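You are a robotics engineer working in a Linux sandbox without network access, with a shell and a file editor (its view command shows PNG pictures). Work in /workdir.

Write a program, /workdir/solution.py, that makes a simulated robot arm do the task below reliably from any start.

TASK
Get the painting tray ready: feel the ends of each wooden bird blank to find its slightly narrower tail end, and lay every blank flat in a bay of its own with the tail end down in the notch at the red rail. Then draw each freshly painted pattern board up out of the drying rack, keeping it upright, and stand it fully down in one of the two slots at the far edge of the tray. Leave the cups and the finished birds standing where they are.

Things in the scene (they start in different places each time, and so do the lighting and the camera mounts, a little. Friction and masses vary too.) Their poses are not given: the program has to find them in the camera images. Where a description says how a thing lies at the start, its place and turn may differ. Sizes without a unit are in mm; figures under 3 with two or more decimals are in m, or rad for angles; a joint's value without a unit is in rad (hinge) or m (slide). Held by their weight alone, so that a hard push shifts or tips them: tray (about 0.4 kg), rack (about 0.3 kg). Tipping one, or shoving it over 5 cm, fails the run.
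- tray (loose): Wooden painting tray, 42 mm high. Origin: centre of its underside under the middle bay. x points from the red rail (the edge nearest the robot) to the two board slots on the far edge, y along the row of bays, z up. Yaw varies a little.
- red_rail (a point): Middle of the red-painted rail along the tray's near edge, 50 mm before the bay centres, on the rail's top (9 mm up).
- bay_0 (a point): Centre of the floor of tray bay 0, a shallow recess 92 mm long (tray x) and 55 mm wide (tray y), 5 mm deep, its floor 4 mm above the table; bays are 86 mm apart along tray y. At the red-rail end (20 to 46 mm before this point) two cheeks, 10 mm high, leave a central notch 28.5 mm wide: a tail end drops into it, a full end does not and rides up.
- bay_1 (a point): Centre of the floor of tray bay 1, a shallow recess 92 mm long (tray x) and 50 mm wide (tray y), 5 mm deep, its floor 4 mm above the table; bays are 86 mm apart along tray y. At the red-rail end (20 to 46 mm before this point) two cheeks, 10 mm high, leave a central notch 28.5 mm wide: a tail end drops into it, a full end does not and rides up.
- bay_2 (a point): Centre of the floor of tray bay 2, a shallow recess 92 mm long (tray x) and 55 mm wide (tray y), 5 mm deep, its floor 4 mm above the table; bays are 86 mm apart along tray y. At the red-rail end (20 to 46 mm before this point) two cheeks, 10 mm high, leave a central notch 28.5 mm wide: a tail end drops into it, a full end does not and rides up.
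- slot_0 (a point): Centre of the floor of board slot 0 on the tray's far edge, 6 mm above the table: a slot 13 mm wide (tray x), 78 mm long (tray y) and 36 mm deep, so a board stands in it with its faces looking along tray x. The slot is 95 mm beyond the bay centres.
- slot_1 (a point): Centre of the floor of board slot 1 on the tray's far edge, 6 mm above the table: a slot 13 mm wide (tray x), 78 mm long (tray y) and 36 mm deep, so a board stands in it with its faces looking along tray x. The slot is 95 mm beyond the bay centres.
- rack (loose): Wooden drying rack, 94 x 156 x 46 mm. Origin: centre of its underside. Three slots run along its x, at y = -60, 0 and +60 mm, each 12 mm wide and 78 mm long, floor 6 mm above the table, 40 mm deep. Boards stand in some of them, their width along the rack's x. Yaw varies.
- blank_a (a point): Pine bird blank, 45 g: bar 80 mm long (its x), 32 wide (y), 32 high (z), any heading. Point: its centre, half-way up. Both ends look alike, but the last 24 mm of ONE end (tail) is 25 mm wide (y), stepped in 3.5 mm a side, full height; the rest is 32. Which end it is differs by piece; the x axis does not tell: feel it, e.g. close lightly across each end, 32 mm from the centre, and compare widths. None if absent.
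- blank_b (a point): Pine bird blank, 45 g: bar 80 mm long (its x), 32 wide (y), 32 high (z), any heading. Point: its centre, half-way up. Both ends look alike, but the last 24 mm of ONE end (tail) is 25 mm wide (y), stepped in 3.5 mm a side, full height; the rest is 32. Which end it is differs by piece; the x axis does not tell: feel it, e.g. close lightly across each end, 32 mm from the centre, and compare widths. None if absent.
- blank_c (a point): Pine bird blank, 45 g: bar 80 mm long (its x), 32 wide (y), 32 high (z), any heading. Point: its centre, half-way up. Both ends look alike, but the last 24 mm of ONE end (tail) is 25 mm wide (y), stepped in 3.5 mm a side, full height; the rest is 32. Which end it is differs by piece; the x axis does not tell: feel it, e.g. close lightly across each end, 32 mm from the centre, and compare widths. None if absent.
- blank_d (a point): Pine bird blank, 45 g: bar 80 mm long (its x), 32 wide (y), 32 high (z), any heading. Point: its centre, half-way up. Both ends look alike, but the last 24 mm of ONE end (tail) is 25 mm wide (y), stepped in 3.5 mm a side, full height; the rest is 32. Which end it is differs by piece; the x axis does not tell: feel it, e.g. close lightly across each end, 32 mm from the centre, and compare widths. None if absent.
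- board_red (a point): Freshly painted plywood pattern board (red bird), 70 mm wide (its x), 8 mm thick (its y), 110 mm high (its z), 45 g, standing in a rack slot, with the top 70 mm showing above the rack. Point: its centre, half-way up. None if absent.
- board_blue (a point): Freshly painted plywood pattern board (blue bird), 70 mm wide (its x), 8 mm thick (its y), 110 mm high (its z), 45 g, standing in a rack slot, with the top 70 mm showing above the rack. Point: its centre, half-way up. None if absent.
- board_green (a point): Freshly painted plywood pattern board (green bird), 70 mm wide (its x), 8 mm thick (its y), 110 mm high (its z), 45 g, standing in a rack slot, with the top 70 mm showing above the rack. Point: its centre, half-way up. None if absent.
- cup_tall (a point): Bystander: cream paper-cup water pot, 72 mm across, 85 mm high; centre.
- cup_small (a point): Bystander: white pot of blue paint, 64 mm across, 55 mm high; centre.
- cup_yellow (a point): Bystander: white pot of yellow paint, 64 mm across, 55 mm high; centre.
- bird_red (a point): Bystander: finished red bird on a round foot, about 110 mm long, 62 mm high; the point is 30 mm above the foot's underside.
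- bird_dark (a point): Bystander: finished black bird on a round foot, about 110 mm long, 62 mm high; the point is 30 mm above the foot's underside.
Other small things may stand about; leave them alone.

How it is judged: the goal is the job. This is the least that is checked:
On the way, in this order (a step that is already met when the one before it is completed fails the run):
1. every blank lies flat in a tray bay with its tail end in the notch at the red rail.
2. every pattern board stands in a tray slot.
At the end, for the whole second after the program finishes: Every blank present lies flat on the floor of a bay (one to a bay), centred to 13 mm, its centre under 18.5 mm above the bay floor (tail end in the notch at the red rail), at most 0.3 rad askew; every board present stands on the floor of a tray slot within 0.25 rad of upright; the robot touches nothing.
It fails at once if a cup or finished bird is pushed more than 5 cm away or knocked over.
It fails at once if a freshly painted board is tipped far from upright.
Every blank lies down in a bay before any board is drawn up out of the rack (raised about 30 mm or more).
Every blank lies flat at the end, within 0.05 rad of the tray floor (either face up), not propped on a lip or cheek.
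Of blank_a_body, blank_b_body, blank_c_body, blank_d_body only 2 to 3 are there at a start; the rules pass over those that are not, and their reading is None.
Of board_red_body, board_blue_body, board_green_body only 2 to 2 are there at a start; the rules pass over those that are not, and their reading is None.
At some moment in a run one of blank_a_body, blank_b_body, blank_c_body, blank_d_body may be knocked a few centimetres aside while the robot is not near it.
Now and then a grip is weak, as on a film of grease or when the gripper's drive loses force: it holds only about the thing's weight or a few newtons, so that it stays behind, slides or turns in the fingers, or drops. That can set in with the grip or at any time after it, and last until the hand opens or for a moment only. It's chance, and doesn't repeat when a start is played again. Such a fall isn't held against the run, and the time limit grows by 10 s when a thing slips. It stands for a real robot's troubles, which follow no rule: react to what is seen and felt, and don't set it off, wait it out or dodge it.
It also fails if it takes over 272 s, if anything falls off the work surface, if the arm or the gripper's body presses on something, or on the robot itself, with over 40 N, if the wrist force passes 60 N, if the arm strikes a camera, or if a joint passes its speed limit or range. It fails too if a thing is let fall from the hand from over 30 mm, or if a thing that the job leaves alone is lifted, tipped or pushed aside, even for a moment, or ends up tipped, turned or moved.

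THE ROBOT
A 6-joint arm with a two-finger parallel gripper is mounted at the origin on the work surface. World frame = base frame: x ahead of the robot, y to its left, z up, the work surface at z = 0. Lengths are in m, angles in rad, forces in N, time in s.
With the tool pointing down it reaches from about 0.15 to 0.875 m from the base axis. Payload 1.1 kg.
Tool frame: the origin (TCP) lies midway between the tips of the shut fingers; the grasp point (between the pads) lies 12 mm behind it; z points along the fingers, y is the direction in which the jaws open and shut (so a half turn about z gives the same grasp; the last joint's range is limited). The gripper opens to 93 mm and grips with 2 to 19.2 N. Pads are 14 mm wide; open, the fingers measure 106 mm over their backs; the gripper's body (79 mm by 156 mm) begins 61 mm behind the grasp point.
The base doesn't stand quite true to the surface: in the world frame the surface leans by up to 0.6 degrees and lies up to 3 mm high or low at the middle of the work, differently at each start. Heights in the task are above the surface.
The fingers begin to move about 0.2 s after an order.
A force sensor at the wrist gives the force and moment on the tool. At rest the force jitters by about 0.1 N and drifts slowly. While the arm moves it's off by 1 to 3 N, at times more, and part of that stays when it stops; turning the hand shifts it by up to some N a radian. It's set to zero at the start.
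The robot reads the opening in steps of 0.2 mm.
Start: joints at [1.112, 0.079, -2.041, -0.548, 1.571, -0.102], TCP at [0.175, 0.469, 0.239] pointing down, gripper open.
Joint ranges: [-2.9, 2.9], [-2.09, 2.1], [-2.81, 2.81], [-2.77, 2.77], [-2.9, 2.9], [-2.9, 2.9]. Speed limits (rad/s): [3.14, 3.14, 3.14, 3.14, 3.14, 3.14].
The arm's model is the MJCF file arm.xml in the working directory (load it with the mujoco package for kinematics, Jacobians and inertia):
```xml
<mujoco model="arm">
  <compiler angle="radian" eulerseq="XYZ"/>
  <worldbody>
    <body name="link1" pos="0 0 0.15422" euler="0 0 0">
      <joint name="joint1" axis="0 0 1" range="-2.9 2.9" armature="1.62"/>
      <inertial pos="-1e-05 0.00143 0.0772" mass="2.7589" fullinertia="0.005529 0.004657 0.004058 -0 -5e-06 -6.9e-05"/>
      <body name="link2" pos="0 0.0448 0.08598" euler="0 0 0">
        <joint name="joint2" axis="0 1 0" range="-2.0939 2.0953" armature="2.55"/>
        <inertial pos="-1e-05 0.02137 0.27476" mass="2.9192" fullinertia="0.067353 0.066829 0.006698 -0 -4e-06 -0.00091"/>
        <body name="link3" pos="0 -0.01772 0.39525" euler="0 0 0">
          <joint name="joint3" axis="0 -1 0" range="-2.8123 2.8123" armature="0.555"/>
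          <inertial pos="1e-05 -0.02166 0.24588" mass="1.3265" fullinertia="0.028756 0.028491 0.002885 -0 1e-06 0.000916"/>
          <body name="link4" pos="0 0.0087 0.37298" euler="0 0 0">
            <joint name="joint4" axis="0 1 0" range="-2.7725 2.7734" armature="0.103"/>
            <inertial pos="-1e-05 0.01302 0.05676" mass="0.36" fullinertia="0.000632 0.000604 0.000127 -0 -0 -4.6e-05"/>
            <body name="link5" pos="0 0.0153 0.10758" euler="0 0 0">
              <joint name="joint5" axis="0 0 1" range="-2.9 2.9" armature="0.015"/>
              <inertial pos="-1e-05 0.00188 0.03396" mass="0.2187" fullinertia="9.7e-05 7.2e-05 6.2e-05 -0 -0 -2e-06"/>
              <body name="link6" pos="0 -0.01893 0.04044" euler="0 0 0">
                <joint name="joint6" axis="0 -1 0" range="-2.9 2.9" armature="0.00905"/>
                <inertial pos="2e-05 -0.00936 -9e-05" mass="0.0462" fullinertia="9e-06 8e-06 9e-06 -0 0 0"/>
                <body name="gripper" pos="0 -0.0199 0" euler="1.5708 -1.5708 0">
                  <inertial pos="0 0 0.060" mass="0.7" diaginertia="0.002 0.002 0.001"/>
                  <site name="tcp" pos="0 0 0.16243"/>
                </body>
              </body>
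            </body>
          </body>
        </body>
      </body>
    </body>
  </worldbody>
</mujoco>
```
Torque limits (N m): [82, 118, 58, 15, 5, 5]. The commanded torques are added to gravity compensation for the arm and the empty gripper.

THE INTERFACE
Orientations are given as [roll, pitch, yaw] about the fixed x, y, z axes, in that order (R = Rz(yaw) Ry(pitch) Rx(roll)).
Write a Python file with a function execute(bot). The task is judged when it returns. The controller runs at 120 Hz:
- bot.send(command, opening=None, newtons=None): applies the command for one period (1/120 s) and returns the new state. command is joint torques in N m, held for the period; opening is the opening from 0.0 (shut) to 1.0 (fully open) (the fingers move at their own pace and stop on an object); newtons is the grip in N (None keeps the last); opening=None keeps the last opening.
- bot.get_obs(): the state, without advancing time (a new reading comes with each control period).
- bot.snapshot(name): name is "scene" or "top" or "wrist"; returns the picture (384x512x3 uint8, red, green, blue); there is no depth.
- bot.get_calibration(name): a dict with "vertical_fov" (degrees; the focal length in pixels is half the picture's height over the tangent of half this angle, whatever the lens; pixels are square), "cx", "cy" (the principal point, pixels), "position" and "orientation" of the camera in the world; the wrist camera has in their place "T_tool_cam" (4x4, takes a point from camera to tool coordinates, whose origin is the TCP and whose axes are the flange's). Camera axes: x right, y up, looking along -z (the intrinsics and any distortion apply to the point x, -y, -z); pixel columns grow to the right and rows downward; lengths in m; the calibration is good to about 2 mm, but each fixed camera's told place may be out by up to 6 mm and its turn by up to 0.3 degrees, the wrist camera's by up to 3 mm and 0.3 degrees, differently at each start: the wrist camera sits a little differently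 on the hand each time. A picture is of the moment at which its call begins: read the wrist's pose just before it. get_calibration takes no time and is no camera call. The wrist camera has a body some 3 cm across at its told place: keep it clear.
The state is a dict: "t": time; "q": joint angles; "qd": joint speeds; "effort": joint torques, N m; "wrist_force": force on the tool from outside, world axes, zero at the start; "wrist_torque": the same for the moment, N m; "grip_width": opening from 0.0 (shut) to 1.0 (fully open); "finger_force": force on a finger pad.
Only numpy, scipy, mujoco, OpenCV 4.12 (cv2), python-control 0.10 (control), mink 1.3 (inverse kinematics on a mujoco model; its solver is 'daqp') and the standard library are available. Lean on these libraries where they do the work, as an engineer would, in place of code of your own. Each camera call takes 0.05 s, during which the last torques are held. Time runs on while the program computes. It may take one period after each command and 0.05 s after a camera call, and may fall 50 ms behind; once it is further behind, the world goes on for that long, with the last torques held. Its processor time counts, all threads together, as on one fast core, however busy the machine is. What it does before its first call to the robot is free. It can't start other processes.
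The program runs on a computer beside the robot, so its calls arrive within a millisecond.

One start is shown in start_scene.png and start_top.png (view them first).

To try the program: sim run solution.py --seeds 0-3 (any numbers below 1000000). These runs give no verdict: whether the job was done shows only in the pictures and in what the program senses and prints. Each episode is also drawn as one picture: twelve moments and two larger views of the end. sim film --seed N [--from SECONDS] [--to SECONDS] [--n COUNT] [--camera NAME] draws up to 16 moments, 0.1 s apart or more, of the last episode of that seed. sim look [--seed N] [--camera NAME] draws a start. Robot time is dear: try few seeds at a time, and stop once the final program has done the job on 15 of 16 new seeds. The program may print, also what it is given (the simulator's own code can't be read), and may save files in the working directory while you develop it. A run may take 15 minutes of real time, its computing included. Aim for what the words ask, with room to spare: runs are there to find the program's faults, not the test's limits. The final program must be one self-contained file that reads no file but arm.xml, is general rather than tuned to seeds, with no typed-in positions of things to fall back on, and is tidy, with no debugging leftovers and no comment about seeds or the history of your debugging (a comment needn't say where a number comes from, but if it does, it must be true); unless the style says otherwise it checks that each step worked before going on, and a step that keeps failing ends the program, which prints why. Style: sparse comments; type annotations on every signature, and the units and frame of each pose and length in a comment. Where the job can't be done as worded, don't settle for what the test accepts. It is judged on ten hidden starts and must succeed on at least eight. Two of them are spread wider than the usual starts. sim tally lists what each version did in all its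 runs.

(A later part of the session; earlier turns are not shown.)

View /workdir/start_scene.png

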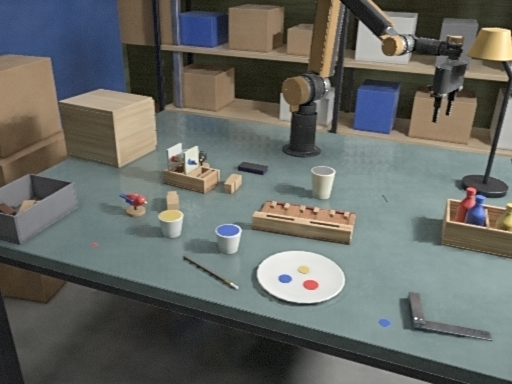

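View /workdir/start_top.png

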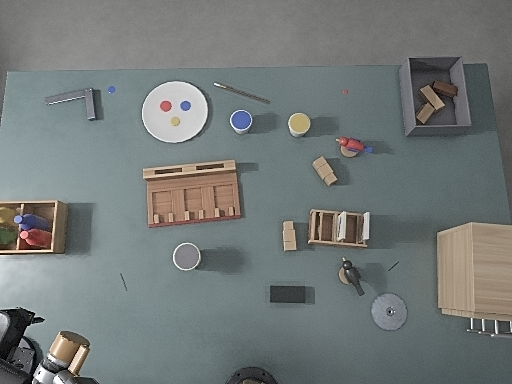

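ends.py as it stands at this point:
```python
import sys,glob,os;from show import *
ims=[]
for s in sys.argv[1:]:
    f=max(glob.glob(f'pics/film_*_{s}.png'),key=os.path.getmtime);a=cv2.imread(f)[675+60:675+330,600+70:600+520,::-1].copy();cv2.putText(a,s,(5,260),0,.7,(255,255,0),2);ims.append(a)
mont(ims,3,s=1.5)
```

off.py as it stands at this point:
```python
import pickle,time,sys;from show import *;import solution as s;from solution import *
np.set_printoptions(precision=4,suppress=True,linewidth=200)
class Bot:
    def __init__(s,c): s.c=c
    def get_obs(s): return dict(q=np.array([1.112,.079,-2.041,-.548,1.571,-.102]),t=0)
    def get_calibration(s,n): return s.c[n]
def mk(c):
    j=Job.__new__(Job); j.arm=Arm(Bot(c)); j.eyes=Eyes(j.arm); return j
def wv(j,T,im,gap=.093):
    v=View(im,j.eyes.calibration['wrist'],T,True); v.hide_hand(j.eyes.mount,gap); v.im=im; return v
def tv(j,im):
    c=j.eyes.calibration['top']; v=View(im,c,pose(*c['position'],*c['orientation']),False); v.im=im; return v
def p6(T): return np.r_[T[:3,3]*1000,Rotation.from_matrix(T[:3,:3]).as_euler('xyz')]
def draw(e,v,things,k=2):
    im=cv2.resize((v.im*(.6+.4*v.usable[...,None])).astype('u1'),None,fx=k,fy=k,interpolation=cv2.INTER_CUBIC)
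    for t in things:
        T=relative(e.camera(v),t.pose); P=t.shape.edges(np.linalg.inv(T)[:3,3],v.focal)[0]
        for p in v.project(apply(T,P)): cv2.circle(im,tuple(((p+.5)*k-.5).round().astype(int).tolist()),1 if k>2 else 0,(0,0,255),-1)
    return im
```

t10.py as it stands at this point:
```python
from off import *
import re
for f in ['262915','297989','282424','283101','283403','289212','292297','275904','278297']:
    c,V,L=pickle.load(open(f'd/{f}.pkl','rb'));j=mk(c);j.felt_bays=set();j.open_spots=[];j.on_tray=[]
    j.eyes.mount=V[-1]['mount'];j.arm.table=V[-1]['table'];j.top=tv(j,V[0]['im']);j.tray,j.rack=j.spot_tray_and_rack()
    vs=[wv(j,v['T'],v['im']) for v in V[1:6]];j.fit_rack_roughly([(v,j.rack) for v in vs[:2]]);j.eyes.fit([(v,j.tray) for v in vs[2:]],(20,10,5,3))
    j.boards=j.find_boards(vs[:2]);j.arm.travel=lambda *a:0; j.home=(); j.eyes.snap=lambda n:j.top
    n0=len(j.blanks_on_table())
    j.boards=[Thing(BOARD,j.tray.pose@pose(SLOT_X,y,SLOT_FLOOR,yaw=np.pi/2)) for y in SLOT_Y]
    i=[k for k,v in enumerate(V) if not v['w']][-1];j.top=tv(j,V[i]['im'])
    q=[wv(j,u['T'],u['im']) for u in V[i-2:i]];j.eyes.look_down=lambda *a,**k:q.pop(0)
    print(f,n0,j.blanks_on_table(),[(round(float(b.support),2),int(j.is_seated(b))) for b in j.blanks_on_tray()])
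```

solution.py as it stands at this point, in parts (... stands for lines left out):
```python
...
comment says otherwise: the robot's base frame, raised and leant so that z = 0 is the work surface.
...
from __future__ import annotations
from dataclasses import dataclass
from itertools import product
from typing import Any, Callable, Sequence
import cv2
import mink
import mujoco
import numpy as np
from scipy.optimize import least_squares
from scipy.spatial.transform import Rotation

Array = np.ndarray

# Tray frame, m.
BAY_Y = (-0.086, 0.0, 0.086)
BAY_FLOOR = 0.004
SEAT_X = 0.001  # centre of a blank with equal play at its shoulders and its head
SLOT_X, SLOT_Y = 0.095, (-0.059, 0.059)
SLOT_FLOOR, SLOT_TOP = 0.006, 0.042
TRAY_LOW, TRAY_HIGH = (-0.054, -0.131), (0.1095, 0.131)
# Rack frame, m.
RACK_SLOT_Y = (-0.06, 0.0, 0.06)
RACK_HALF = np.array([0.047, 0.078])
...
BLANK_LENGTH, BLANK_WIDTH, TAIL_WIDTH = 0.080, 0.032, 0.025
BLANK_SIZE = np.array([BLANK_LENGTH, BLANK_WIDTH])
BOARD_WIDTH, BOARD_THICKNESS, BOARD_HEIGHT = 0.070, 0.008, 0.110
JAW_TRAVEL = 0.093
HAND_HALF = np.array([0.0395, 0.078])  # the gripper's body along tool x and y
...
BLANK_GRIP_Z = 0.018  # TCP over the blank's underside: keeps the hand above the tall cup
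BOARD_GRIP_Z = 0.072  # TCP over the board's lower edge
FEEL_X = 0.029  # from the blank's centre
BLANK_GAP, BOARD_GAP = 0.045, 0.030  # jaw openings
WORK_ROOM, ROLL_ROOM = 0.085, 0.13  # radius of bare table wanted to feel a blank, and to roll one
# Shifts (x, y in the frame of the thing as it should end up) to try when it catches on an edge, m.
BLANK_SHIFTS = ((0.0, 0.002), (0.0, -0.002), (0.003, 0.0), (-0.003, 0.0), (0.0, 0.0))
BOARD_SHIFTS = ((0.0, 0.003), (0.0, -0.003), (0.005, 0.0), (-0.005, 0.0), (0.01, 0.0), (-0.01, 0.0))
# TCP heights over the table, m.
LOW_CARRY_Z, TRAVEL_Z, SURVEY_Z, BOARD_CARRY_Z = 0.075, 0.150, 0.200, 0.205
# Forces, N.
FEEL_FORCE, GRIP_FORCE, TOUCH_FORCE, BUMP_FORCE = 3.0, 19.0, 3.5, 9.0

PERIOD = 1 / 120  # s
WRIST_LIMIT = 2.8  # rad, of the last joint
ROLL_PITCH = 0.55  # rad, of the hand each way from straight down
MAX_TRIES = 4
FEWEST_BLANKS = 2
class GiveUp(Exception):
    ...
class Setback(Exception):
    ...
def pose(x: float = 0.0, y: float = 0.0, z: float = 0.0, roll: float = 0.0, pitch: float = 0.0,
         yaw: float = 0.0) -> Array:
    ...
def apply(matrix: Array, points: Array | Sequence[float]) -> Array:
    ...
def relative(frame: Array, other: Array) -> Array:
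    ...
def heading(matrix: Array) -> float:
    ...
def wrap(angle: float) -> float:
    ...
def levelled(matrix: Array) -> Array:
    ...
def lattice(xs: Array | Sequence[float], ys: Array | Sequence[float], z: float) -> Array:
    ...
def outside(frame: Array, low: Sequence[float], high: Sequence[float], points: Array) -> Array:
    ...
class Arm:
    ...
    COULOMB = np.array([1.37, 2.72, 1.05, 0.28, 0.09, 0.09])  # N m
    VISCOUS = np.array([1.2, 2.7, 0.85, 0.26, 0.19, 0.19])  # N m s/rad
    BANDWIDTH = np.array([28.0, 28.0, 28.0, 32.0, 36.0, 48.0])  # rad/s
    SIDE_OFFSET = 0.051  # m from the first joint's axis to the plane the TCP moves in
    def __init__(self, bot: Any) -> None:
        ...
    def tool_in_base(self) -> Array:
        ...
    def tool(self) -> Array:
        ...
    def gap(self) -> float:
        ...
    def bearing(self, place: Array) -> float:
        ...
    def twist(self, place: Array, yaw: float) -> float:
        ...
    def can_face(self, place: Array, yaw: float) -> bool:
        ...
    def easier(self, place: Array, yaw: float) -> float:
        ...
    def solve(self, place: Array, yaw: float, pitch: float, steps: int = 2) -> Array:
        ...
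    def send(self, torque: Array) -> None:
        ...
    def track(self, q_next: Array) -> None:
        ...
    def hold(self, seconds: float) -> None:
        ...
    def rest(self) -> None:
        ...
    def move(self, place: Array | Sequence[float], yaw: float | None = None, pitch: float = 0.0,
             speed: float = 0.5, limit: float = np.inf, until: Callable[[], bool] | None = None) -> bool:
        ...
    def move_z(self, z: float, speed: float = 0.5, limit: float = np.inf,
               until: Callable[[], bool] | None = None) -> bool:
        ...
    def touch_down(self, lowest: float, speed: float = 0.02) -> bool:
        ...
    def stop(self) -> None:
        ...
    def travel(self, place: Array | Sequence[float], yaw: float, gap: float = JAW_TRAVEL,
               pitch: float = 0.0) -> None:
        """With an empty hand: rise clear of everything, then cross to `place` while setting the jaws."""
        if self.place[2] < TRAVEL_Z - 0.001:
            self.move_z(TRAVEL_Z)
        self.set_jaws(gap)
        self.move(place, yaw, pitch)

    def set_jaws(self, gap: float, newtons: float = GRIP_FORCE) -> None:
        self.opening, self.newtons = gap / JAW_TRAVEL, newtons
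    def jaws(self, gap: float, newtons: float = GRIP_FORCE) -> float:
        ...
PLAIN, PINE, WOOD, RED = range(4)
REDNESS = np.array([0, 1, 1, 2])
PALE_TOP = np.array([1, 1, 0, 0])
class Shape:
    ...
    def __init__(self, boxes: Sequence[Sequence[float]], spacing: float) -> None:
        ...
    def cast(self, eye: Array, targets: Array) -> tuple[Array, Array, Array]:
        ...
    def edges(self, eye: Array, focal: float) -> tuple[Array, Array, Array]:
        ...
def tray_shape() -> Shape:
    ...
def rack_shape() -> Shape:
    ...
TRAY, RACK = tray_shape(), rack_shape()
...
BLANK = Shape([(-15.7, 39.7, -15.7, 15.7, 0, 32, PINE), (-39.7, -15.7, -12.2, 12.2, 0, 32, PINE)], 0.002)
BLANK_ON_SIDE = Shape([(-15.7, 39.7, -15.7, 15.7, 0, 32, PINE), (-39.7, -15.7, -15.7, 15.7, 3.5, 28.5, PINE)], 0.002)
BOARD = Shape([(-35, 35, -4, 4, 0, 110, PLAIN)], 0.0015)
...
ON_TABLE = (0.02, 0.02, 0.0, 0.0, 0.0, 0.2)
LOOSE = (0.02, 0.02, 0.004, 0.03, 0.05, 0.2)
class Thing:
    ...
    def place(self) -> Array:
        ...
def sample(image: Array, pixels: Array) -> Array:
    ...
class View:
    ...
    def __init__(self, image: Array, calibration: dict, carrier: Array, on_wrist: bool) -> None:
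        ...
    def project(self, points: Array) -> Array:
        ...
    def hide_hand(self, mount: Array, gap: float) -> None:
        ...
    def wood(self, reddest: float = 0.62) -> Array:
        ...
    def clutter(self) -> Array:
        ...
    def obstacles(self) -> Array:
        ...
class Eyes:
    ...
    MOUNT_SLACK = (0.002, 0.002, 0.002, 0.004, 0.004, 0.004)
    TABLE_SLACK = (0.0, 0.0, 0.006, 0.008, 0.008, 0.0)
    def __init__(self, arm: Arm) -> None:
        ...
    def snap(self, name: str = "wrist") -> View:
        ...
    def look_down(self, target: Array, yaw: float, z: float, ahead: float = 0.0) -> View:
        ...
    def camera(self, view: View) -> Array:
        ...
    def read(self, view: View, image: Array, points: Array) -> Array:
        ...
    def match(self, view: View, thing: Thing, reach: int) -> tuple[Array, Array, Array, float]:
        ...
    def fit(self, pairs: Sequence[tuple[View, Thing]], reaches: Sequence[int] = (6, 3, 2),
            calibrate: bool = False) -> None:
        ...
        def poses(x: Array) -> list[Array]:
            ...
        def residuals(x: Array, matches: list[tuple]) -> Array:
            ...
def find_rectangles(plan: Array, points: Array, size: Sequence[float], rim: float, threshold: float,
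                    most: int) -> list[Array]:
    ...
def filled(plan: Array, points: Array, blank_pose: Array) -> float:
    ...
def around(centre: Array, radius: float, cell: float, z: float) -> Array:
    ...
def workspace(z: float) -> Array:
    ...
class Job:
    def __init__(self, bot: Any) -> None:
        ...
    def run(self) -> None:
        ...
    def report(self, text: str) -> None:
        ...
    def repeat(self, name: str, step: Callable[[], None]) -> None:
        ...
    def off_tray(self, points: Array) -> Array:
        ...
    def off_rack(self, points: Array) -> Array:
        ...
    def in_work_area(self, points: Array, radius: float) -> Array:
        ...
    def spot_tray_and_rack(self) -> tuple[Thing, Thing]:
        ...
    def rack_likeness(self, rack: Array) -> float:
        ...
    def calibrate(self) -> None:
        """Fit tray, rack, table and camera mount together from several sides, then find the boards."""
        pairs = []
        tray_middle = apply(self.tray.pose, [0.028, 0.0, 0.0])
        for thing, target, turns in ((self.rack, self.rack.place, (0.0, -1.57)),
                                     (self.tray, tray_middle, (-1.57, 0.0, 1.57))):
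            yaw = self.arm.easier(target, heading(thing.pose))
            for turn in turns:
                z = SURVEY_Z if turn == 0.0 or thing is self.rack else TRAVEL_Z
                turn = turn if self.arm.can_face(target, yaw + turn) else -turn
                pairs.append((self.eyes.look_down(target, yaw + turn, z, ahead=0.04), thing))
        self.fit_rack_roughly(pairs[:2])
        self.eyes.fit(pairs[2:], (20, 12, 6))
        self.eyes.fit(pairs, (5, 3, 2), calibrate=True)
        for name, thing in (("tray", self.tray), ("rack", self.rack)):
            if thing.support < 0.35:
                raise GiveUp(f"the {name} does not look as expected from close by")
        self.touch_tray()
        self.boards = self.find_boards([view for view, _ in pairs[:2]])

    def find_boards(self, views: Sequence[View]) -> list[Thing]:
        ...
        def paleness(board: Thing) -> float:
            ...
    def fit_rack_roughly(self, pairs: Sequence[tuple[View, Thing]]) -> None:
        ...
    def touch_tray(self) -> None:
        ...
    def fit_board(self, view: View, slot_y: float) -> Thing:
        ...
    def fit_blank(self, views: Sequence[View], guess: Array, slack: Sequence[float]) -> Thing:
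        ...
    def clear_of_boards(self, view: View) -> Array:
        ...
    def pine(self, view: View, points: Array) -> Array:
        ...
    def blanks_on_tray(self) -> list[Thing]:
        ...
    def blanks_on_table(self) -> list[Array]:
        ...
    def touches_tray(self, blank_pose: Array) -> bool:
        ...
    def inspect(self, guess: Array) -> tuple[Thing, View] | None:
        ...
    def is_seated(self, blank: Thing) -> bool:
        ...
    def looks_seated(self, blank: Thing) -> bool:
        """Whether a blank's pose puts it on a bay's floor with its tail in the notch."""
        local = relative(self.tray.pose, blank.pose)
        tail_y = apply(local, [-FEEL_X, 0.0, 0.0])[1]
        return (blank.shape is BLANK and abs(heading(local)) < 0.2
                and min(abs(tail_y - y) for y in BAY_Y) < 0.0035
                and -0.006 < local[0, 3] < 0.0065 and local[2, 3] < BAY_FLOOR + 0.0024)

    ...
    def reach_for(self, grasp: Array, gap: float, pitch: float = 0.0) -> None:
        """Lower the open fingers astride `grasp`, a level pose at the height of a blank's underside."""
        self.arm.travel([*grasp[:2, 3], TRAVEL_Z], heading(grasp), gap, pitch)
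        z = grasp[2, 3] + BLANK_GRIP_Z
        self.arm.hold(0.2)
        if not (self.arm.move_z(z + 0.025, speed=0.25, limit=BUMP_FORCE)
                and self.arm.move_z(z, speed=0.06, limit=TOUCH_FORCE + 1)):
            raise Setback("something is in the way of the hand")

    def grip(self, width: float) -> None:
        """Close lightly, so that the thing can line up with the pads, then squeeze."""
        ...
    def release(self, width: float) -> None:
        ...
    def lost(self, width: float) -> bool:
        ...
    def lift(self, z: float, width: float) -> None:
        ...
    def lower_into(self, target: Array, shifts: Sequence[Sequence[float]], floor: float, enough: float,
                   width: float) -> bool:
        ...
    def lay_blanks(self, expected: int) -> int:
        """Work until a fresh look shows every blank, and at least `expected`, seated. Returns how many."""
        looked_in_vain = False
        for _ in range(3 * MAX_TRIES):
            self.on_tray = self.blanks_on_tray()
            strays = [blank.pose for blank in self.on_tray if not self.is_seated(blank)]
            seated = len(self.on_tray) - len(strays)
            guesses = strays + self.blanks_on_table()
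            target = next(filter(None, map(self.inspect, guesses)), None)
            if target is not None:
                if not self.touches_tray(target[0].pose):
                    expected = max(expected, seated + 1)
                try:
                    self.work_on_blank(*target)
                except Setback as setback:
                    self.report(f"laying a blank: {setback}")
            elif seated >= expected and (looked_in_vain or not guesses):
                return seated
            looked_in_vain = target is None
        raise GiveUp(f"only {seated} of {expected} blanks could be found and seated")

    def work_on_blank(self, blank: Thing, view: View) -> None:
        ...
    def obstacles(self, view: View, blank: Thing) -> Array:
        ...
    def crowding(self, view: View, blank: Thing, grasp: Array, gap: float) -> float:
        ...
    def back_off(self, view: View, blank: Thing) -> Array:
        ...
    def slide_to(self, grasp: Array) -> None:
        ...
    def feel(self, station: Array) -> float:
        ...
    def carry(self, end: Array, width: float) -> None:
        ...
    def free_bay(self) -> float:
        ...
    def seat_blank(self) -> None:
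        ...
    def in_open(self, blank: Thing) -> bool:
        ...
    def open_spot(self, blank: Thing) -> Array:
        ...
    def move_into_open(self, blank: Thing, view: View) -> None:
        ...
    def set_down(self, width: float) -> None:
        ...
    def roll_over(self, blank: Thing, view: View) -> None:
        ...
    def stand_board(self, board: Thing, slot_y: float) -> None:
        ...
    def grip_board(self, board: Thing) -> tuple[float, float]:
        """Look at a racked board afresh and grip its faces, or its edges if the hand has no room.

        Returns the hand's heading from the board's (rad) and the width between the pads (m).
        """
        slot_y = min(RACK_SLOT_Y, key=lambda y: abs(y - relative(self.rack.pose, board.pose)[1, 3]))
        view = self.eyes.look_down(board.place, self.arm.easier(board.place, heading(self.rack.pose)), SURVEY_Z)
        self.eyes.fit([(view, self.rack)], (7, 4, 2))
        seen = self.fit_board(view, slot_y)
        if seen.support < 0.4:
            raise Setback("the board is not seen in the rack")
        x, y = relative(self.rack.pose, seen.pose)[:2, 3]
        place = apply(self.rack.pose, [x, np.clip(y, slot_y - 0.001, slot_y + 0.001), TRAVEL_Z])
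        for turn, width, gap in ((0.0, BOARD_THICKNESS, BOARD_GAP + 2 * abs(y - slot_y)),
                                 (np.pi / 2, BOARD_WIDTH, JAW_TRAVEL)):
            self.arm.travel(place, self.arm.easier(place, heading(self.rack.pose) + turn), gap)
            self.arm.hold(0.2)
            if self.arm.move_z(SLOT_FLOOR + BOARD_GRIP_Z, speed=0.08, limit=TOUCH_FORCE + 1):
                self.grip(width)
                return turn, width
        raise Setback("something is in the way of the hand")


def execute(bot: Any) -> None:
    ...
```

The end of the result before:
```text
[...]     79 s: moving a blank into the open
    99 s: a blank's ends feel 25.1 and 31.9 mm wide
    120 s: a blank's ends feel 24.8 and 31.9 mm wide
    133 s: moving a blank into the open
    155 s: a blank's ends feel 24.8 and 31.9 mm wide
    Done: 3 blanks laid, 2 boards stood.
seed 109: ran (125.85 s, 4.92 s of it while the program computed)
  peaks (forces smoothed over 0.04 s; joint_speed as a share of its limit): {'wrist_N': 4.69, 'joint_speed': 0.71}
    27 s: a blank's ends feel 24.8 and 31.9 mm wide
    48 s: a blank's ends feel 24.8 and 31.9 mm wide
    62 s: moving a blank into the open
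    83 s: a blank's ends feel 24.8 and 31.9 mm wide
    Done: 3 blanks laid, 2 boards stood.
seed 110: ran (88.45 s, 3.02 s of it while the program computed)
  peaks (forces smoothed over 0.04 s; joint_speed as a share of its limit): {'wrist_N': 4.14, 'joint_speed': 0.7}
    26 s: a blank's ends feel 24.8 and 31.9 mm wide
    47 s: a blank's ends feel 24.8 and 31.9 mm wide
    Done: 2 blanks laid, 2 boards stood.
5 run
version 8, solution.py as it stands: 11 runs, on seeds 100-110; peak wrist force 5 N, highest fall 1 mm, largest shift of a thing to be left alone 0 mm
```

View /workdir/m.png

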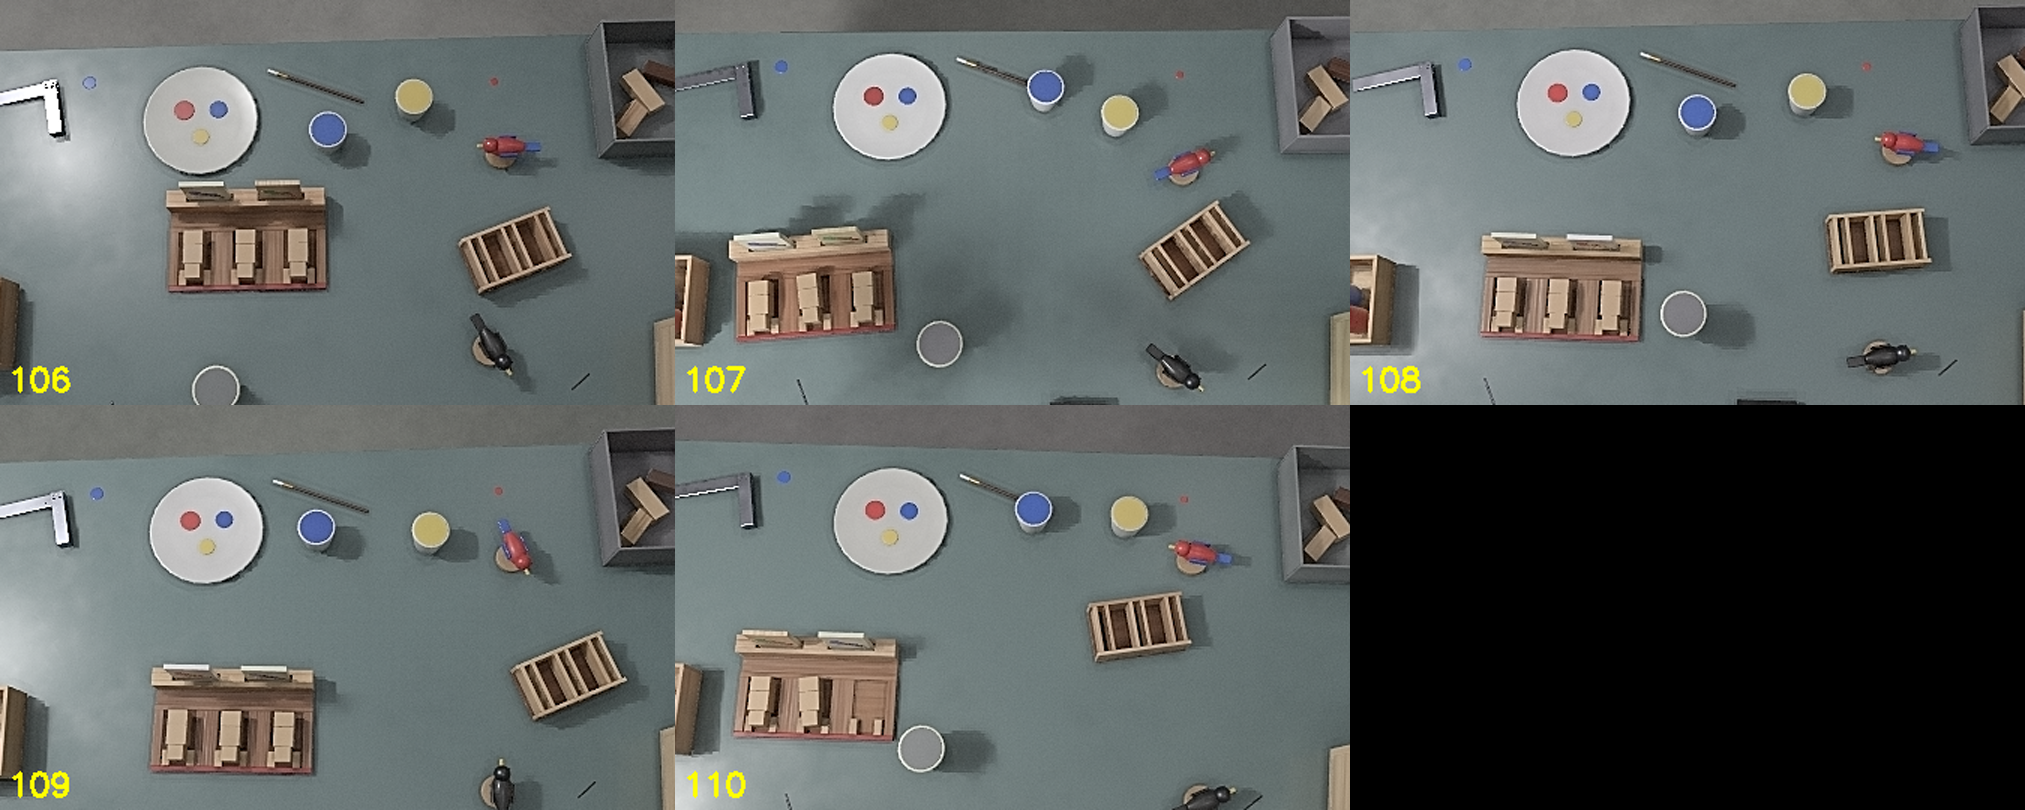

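```bash
cd /workdir; sim film --seed 108 --from 122 --to 137 --n 16 --camera wrist; sim film --seed 108 --from 56 --to 104 --n 9 --camera top
```

```text
picture: /workdir/pics/part_1_108.png
picture: /workdir/pics/part_2_108.png
```

View /workdir/pics/part_1_108.png

View /workdir/pics/part_2_108.png

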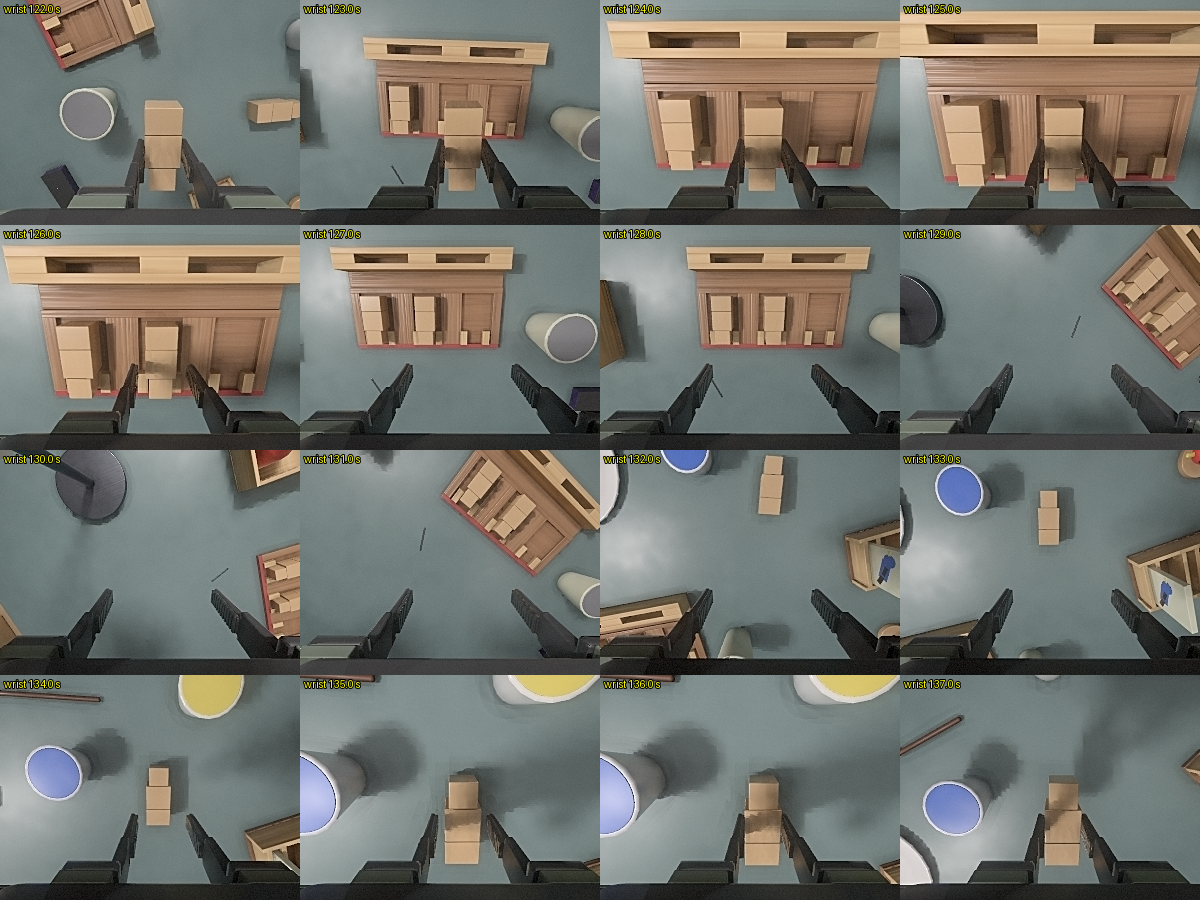

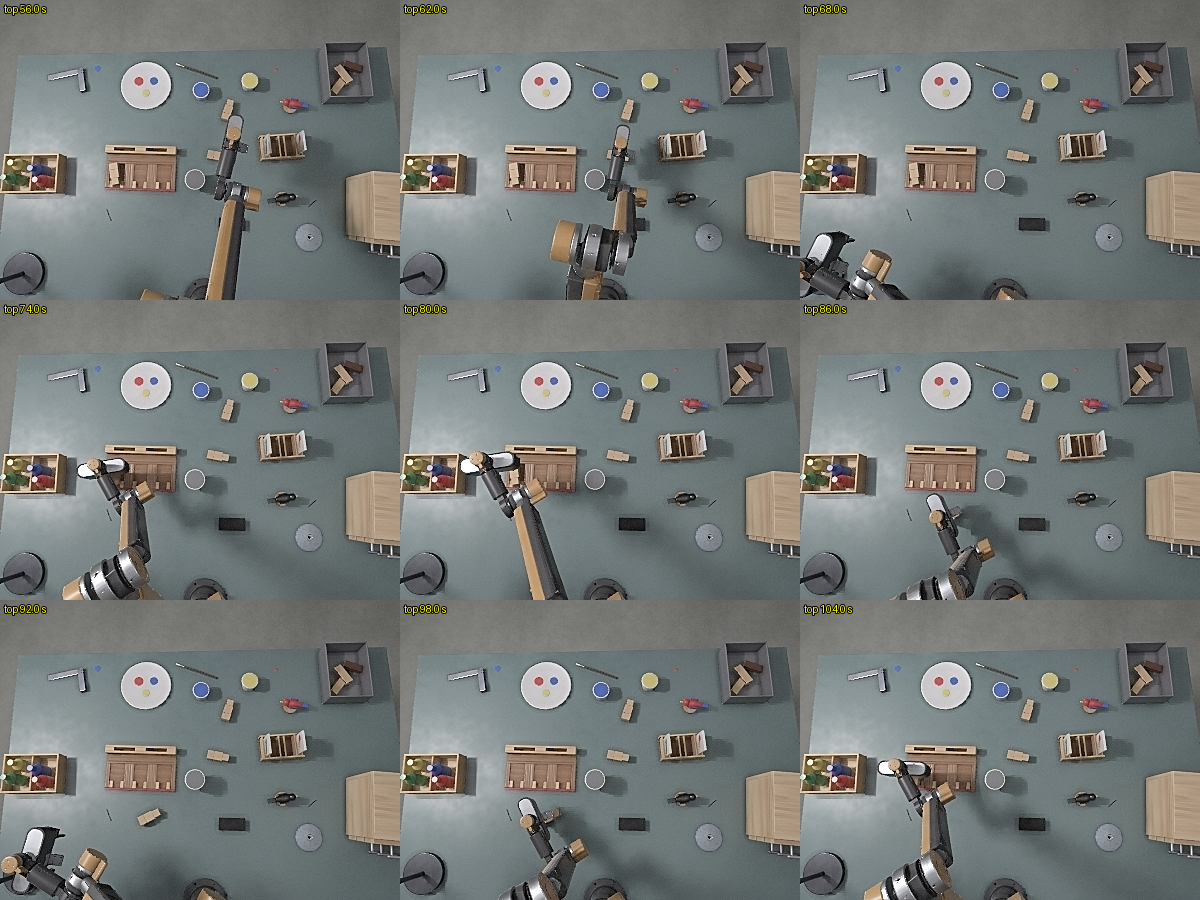

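```bash
cd /workdir; sim run solution.py --seeds 111-115 | grep -v -E 'drawn|printed'; sim tally; python ends.py 111 112 113 114 115; md5sum solution.py
```

View /workdir/m.png

```text
seed 111: ran (128.12 s, 4.71 s of it while the program computed)
  peaks (forces smoothed over 0.04 s; joint_speed as a share of its limit): {'wrist_N': 4.08, 'joint_speed': 0.7}
    27 s: a blank's ends feel 25.1 and 31.9 mm wide
    40 s: moving a blank into the open
    61 s: a blank's ends feel 25.1 and 31.9 mm wide
    63 s: laying a blank: the grip gave way while lifting
    77 s: a blank's ends feel 25.1 and 31.9 mm wide
    Done: 2 blanks laid, 2 boards stood.
seed 112: ran (93.75 s, 3.17 s of it while the program computed)
  peaks (forces smoothed over 0.04 s; joint_speed as a share of its limit): {'wrist_N': 3.7, 'joint_speed': 0.7}
    30 s: a blank's ends feel 24.8 and 31.9 mm wide
    52 s: a blank's ends feel 25.1 and 31.9 mm wide
    Done: 2 blanks laid, 2 boards stood.
seed 113: ran (106.1 s, 3.53 s of it while the program computed)
  peaks (forces smoothed over 0.04 s; joint_speed as a share of its limit): {'wrist_N': 4.62, 'joint_speed': 0.7}
    22 s: moving a blank into the open
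    44 s: a blank's ends feel 24.8 and 31.9 mm wide
    61 s: a blank's ends feel 24.8 and 31.9 mm wide
    Done: 2 blanks laid, 2 boards stood.
seed 114: ran (107.03 s, 3.69 s of it while the program computed)
  peaks (forces smoothed over 0.04 s; joint_speed as a share of its limit): {'wrist_N': 4.29, 'joint_speed': 0.71}
    27 s: a blank's ends feel 24.8 and 31.9 mm wide
    41 s: moving a blank into the open
    64 s: a blank's ends feel 24.8 and 31.9 mm wide
    Done: 2 blanks laid, 2 boards stood.
seed 115: ran (92.08 s, 3.24 s of it while the program computed)
  peaks (forces smoothed over 0.04 s; joint_speed as a share of its limit): {'wrist_N': 48.74, 'joint_speed': 0.7}
    29 s: a blank's ends feel 24.8 and 31.9 mm wide
    48 s: a blank's ends feel 24.8 and 31.9 mm wide
    Done: 2 blanks laid, 2 boards stood.
5 run
version 1, p0.py: 1 runs, on seeds 0; peak wrist force 0 N, highest fall 0 mm, largest shift of a thing to be left alone 0 mm
version 2, p1.py: 1 runs, on seeds 0; peak wrist force 4 N, highest fall 0 mm, largest shift of a thing to be left alone 0 mm
version 3, dev.py: 1 runs, on seeds 0; peak wrist force 5 N, highest fall 79 mm, largest shift of a thing to be left alone 0 mm
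version 4, dev.py: 3 runs, on seeds 0-2; peak wrist force 6 N, highest fall 0 mm, largest shift of a thing to be left alone 0 mm
version 5, dev.py: 4 runs, on seeds 1,11-12,43; peak wrist force 6 N, highest fall 0 mm, largest shift of a thing to be left alone 2 mm
version 6, dev.py: 3 runs, on seeds 22,31,40; peak wrist force 14 N, highest fall 0 mm, largest shift of a thing to be left alone 4 mm
version 7, dev.py: 2 runs, on seeds 31,40; peak wrist force 7 N, highest fall 0 mm, largest shift of a thing to be left alone 4 mm
version 8, solution.py as it stands: 16 runs, on seeds 100-115; peak wrist force 49 N, highest fall 1 mm, largest shift of a thing to be left alone 0 mm
249cc6221ead8e498fbcf34a683e9a38  solution.py
```

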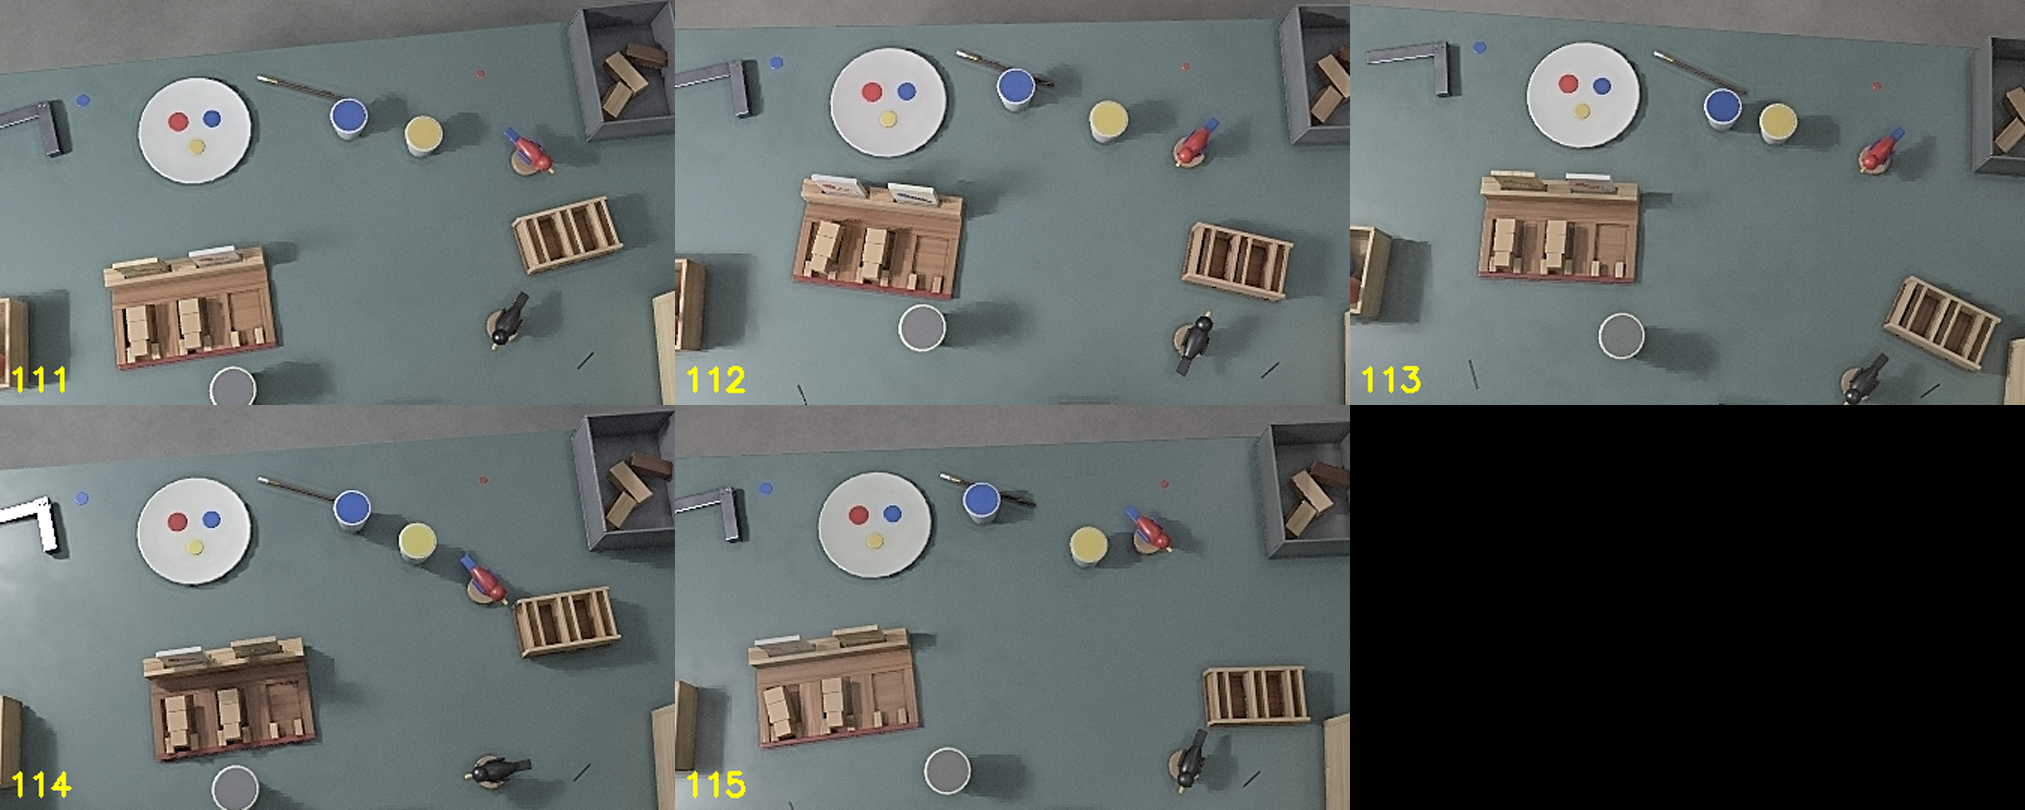

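```bash
cd /workdir; cp pics/$(ls -t pics | grep 115 | head -1) keep115.png; sim run dev.py --seeds 115; f=$(ls -t d/*.pkl | head -1); tail -22 ${f%pkl}txt; grep cal ${f%pkl}txt; python -c "
import pickle,numpy as np
np.set_printoptions(precision=2,suppress=True,linewidth=200)
c,V,L=pickle.load(open('$f','rb'));F=np.linalg.norm(L[:,7:10],axis=1);i=F.argmax();print(L[F>6,0][[0,-1]] if (F>6).any() else 0)
for r in L[i-60:i+60:5]: print('%.2f'%r[0],r[7:10],'%.1f %.1f'%(r[10]*1e3,r[11]),r[12:15]*1e3,r[20])"
```

```text
seed 115: ran (92.05 s, 3.18 s of it while the program computed)
  peaks (forces smoothed over 0.04 s; joint_speed as a share of its limit): {'wrist_N': 48.76, 'joint_speed': 0.7}
  printed:
    tag 292748
    29 s: a blank's ends feel 24.8 and 31.9 mm wide
    48 s: a blank's ends feel 24.8 and 31.9 mm wide
    Done: 2 blanks laid, 2 boards stood.
seed 115 drawn, picture: /workdir/pics/film_32_115.png
1 run
39.5 table [462. -96. -24.]
42.1 inspect (array([463.9 , -93.49,   0.  ,   0.  ,   0.  , -21.97]), 0.9, True)
49.5 lift 0.15
53.1 touch True [479.72 281.74  21.58]
55.7 tray [478.58 281.56   5.47] 0.69 hue 24.69 
    [ 0.85 -0.09  4.07 -0.8   1.7  -0.12] 0.63 True True 
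    [-2.16 90.74  3.46 -0.12  0.81  9.91] 0.59 True True
57.7 table
61.5 board [-1.53 -0.32] 0.87
65.7 lift 0.205
70.0 touch False [567.47 349.42  83.81]
70.5 touch True [567.98 349.73  77.3 ]
72.3 stood [95.64 59.15  6.    0.    0.   89.94] 0.00
75.5 board [  0.05 -59.98] 0.80
79.8 lift 0.205
83.9 touch False [578.73 231.97  83.83]
84.4 touch True [579.12 232.13  77.39]
86.2 stood [ 95.59 -61.82   6.     0.     0.    90.28] 0.00
88.6 tray [478.54 281.53   5.47] 0.58 hue 24.72 
    [ 0.89  0.1   4.14 -0.47  1.69 -0.04] 0.63 True True 
    [-2.19 90.72  3.54 -0.14  1.02  9.92] 0.59 True True
90.6 table
14.6 cal tray [478.3  281.42   0.     0.     0.     5.43] 0.79 rack [ 463.96 -413.4     0.      0.      0.     -0.82] 0.65 
[75.06 75.83]
75.12 [-4.76 19.37 12.83] 92.9 11.2 [ 393.88 -480.41  199.81] -0.9434843230734682
75.16 [-6.96 26.06 17.81] 92.7 14.4 [ 393.49 -481.95  199.89] -0.9389855932872617
75.20 [-8.91 32.2  22.2 ] 92.7 17.4 [ 393.22 -483.    199.94] -0.9365242234949619
75.24 [-10.99  37.02  25.96] 92.7 19.2 [ 393.06 -483.64  199.98] -0.934477228004704
75.28 [-11.33  38.19  27.05] 91.8 19.2 [ 392.98 -483.96  199.99] -0.9334670325354589
75.33 [-11.34  38.24  27.53] 91.1 19.2 [ 392.95 -484.07  200.  ] -0.933458191891775
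75.37 [-12.05  38.66  26.98] 90.5 19.1 [ 392.95 -484.08  200.  ] -0.9333852191501848
75.41 [-12.6   38.56  27.04] 89.8 19.1 [ 392.95 -484.08  200.  ] -0.9333867002638176
75.45 [-12.73  38.46  27.15] 88.9 19.1 [ 392.95 -484.08  200.  ] -0.9333695678345753
75.49 [-12.92  38.31  27.41] 88.2 19.1 [ 392.95 -484.08  200.  ] -0.9333639209941271
75.58 [-5.69 19.78 14.44] 91.8 0.8 [ 392.97 -484.08  199.99] -0.9112007692701245
75.62 [-10.71  29.3   20.78] 92.2 18.7 [ 393.66 -483.97  199.49] -0.9274285911062796
75.67 [-14.75  36.02  30.14] 91.1 19.0 [ 396.11 -483.61  197.75] -0.921734115327519
75.71 [-8.3  30.45 24.37] 92.0 15.1 [ 400.8  -482.9   194.42] -0.9219868371406537
75.75 [-8.01 30.06 25.97] 92.5 14.7 [ 407.71 -481.86  189.51] -0.9171777786517985
75.79 [-5.04 17.7  17.84] 90.5 3.9 [ 416.38 -480.56  183.34] -0.9110885586606646
75.83 [-1.19  4.05  3.23] 82.7 0.0 [ 426.11 -479.1   176.42] -0.9106283213241253
75.88 [0.43 1.08 0.14] 72.3 0.0 [ 436.02 -477.61  169.37] -0.9015811939595858
75.92 [ 0.77  1.22 -0.44] 60.7 0.0 [ 445.21 -476.23  162.84] -0.888484766479616
75.96 [ 0.33  1.01 -0.56] 48.8 0.0 [ 452.89 -475.07  157.37] -0.8766210314271919
76.00 [ 0.59  1.23 -0.78] 38.4 0.0 [ 458.5  -474.23  153.38] -0.8678090531944929
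76.04 [ 0.92  0.73 -0.63] 33.5 0.0 [ 461.82 -473.73  151.02] -0.8624406222893755
76.08 [ 1.05  0.72 -0.6 ] 31.5 0.0 [ 463.11 -473.54  150.1 ] -0.860092716152545
76.12 [0.73 0.57 0.03] 30.6 0.0 [ 463.26 -473.52  150.  ] -0.85974346983047
```

```bash
cd /workdir; python - <<'E'
from off import *
c,S,L=pickle.load(open('d/p1.pkl','rb'))
def ray(c,u,v):
    f=192/np.tan(np.radians(c['vertical_fov'])/2); d=Rotation.from_euler('xyz',c['orientation']).as_matrix()@np.array([(u-c['cx'])/f,-(v-c['cy'])/f,-1]); return c['position'],d
def tri(a,b):
    (p,d),(q,e)=ray(c['top'],*a),ray(c['scene'],*b);t=np.linalg.lstsq(np.c_[d,-e],q-p,rcond=None)[0];return p+t[0]*d,q+t[1]*e
print('cabinet top',tri((476,229),(123,115)));print('crate top far corner',tri((62,189),(449,198)));print('red bottle cap',tri((28,222),(476,187)))
E
python - <<'E'
s=open('/workdir/solution.py').read()
def rep(a,b):
    global s
    assert a in s,a
    s=s.replace(a,b)
rep("LOW_CARRY_Z, TRAVEL_Z, SURVEY_Z, BOARD_CARRY_Z = 0.075, 0.150, 0.200, 0.205","LOW_CARRY_Z, TRAVEL_Z, BOARD_CARRY_Z = 0.075, 0.150, 0.205\nSURVEY_Z = 0.235  # clears the tall furniture that can stand beside the rack")
rep("""        self.set_jaws(gap)
        self.move(place, yaw, pitch)
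""","""        self.set_jaws(gap)
        if not self.move(place, yaw, pitch, limit=1.5 * BUMP_FORCE):
            self.move_z(self.place[2] + 0.03)
            raise Setback("the hand ran into something")
""")
rep("""        view = self.eyes.look_down(board.place, self.arm.easier""","""        self.arm.move_z(SURVEY_Z)
        view = self.eyes.look_down(board.place, self.arm.easier""")
rep("slot_y + 0.001), TRAVEL_Z])","slot_y + 0.001), SURVEY_Z])")
rep("""            self.arm.hold(0.2)
            if self.arm.move_z(SLOT_FLOOR + BOARD_GRIP_Z, speed=0.08, limit=TOUCH_FORCE + 1):
                self.grip(width)
                return turn, width
""","""            self.arm.hold(0.2)
            if (self.arm.move_z(TRAVEL_Z, speed=0.2, limit=BUMP_FORCE)
                    and self.arm.move_z(SLOT_FLOOR + BOARD_GRIP_Z, speed=0.08, limit=TOUCH_FORCE + 1)):
                self.grip(width)
                return turn, width
            self.arm.move_z(SURVEY_Z)
""")
rep("z = SURVEY_Z if turn == 0.0 or thing is self.rack else TRAVEL_Z","z = SURVEY_Z if turn == 0.0 or thing is self.rack else TRAVEL_Z")
rep("range(3 * MAX_TRIES)","range(4 * MAX_TRIES)")
rep("""        return (blank.shape is BLANK and abs(heading(local)) < 0.2
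                and min(abs(tail_y - y) for y in BAY_Y) < 0.0035
                and -0.006 < local[0, 3] < 0.0065 and local[2, 3] < BAY_FLOOR + 0.0024)
""","""        bay_y, half_width = min(zip(BAY_Y, BAY_HALF_WIDTH), key=lambda bay: abs(bay[0] - tail_y))
        head = apply(local, lattice([BLANK_LENGTH / 2], (-BLANK_WIDTH / 2, BLANK_WIDTH / 2), 0.0))[0]
        head_in_bay = (np.abs(head[:, :2] - [0.0, bay_y]) < np.add([BAY_HALF_LENGTH, half_width], 0.001)).all()
        return bool(blank.shape is BLANK and abs(heading(local)) < 0.2 and abs(tail_y - bay_y) < 0.0035
                    and head_in_bay and local[0, 3] > -0.006 and local[2, 3] < BAY_FLOOR + 0.0024)
""")
rep("BAY_FLOOR = 0.004\n","BAY_HALF_LENGTH, BAY_HALF_WIDTH = 0.046, (0.0275, 0.025, 0.0275)\nBAY_FLOOR = 0.004\n")
open('/workdir/solution.py','w').write(s)
E
python t10.py;  awk 'length>120{print FILENAME": "FNR}' solution.py; sim run dev.py --seeds 115,31;  for f in $(ls -t d/*.txt | head -2); do echo $f; grep -E 'cal|mount|stood|board|touch True' $f; tail -4 $f; done
```

```text
cabinet top (array([ 0.4181, -0.5338,  0.2001]), array([ 0.416 , -0.5297,  0.1977]))
crate top far corner (array([0.5095, 0.4946, 0.1268]), array([0.5085, 0.5017, 0.1301]))
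red bottle cap (array([0.4205, 0.5667, 0.1343]), array([0.4204, 0.5669, 0.1344]))
262915 2 [] [(0.65, 1), (0.6, 1)]
297989 3 [] [(0.66, 1), (0.62, 1), (0.61, 1)]
282424 3 [] [(0.66, 1), (0.6, 1), (0.56, 1)]
283101 2 [] [(0.62, 1), (0.58, 1)]
283403 3 [] [(0.64, 1), (0.64, 1), (0.57, 1)]
289212 3 [] [(0.63, 1), (0.61, 1), (0.56, 1)]
292297 3 [] [(0.59, 1), (0.59, 1), (0.59, 1)]
275904 2 [] [(0.64, 1), (0.61, 1)]
278297 2 [] [(0.6, 1), (0.6, 1)]
seed 115: ran (114.7 s, 3.5 s of it while the program computed)
  peaks (forces smoothed over 0.04 s; joint_speed as a share of its limit): {'wrist_N': 3.74, 'joint_speed': 0.71}
  printed:
    tag 292748
    29 s: a blank's ends feel 25.1 and 31.9 mm wide
    32 s: laying a blank: the grip gave way while lifting
    47 s: a blank's ends feel 24.8 and 31.9 mm wide
    65 s: a blank's ends feel 24.8 and 31.9 mm wide
    Done: 2 blanks laid, 2 boards stood.
      WEAK 30.56-31.02 F 1.8 gap 31.9 z 18
      WEAK 69.50-69.62 F 4.2 gap 31.9 z 37
seed 31: ran (94.91 s, 3.1 s of it while the program computed)
  peaks (forces smoothed over 0.04 s; joint_speed as a share of its limit): {'wrist_N': 4.9, 'joint_speed': 0.7}
  printed:
    tag 262915
    27 s: a blank's ends feel 24.8 and 31.9 mm wide
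    45 s: a blank's ends feel 24.8 and 31.9 mm wide
    Done: 2 blanks laid, 2 boards stood.
seed 31 drawn, picture: /workdir/pics/film_34_31.png
seed 115 drawn, picture: /workdir/pics/film_34_115.png
2 run
d/292748.txt
14.5 touch True [573.18 290.55  44.6 ]
14.5 cal tray [478.29 281.42   0.     0.     0.     5.42] 0.78 rack [ 463.96 -413.42    0.      0.      0.     -0.84] 0.70 
   mount [-0.3  -2.26  2.48 -0.23 -0.11 -0.02] table [ 0.01  0.01  1.41 -0.11  0.29  0.  ] [(array([0., 0.]), 0.0), (array([  0., -60.]), 0.0)]
52.1 touch True [471.47 367.43  21.78]
70.0 touch True [480.03 281.9   27.34]
70.7 touch True [480.01 283.59  27.36]
71.4 touch True [480.01 279.98  27.54]
72.2 touch True [482.99 282.1   27.35]
72.9 touch True [477.   281.53  27.31]
73.6 touch True [480.08 281.83  27.21]
82.1 board [-1.86 -0.11] 0.92
91.9 touch True [568.02 349.66  77.63]
93.7 stood [95.28 59.45  6.    0.    0.   90.3 ] 0.00
97.4 board [  0.73 -59.8 ] 0.84
107.0 touch True [579.07 232.18  77.73]
108.8 stood [ 95.53 -62.47   6.     0.     0.    90.14] 0.00
111.2 tray [478.61 281.65   5.39] 0.56 hue 24.73 
    [ 0.91 -0.07  3.97 -0.78  1.72  0.03] 0.65 True True 
    [ 0.82 86.67  3.25 -0.08  1.72  0.26] 0.63 True True
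113.2 table
d/262915.txt
14.9 touch True [617.24 292.33  41.14]
14.9 cal tray [521.93 293.45   0.     0.     0.    -0.72] 0.78 rack [ 467.66 -412.18    0.      0.      0.    -26.63] 0.65 
   mount [-2.05 -2.01 -0.75 -0.01  0.18  0.01] table [ 0.01  0.   -3.86  0.25 -0.51  0.  ] [(array([0., 0.]), 0.0), (array([  0., -60.]), 0.0)]
32.2 touch True [524.6  379.64  21.74]
50.9 touch True [523.64 293.65  21.58]
59.5 board [-0.72 -0.21] 0.83
69.3 touch True [618.64 351.4   77.6 ]
71.1 stood [95.74 62.04  6.    0.    0.   89.87] 0.00
74.7 board [  0.34 -59.93] 0.89
88.2 touch True [617.05 233.25  77.65]
90.0 stood [ 95.51 -58.72   6.     0.     0.    90.03] 0.00
91.4 tray [522.36 293.54  -0.78] 0.56 hue 23.88 
    [ 1.14  0.02  4.39 -0.67  1.57 -0.23] 0.65 True True 
    [ 5.75 86.31  3.44 -0.25  0.66  0.09] 0.65 True True
93.4 table
```

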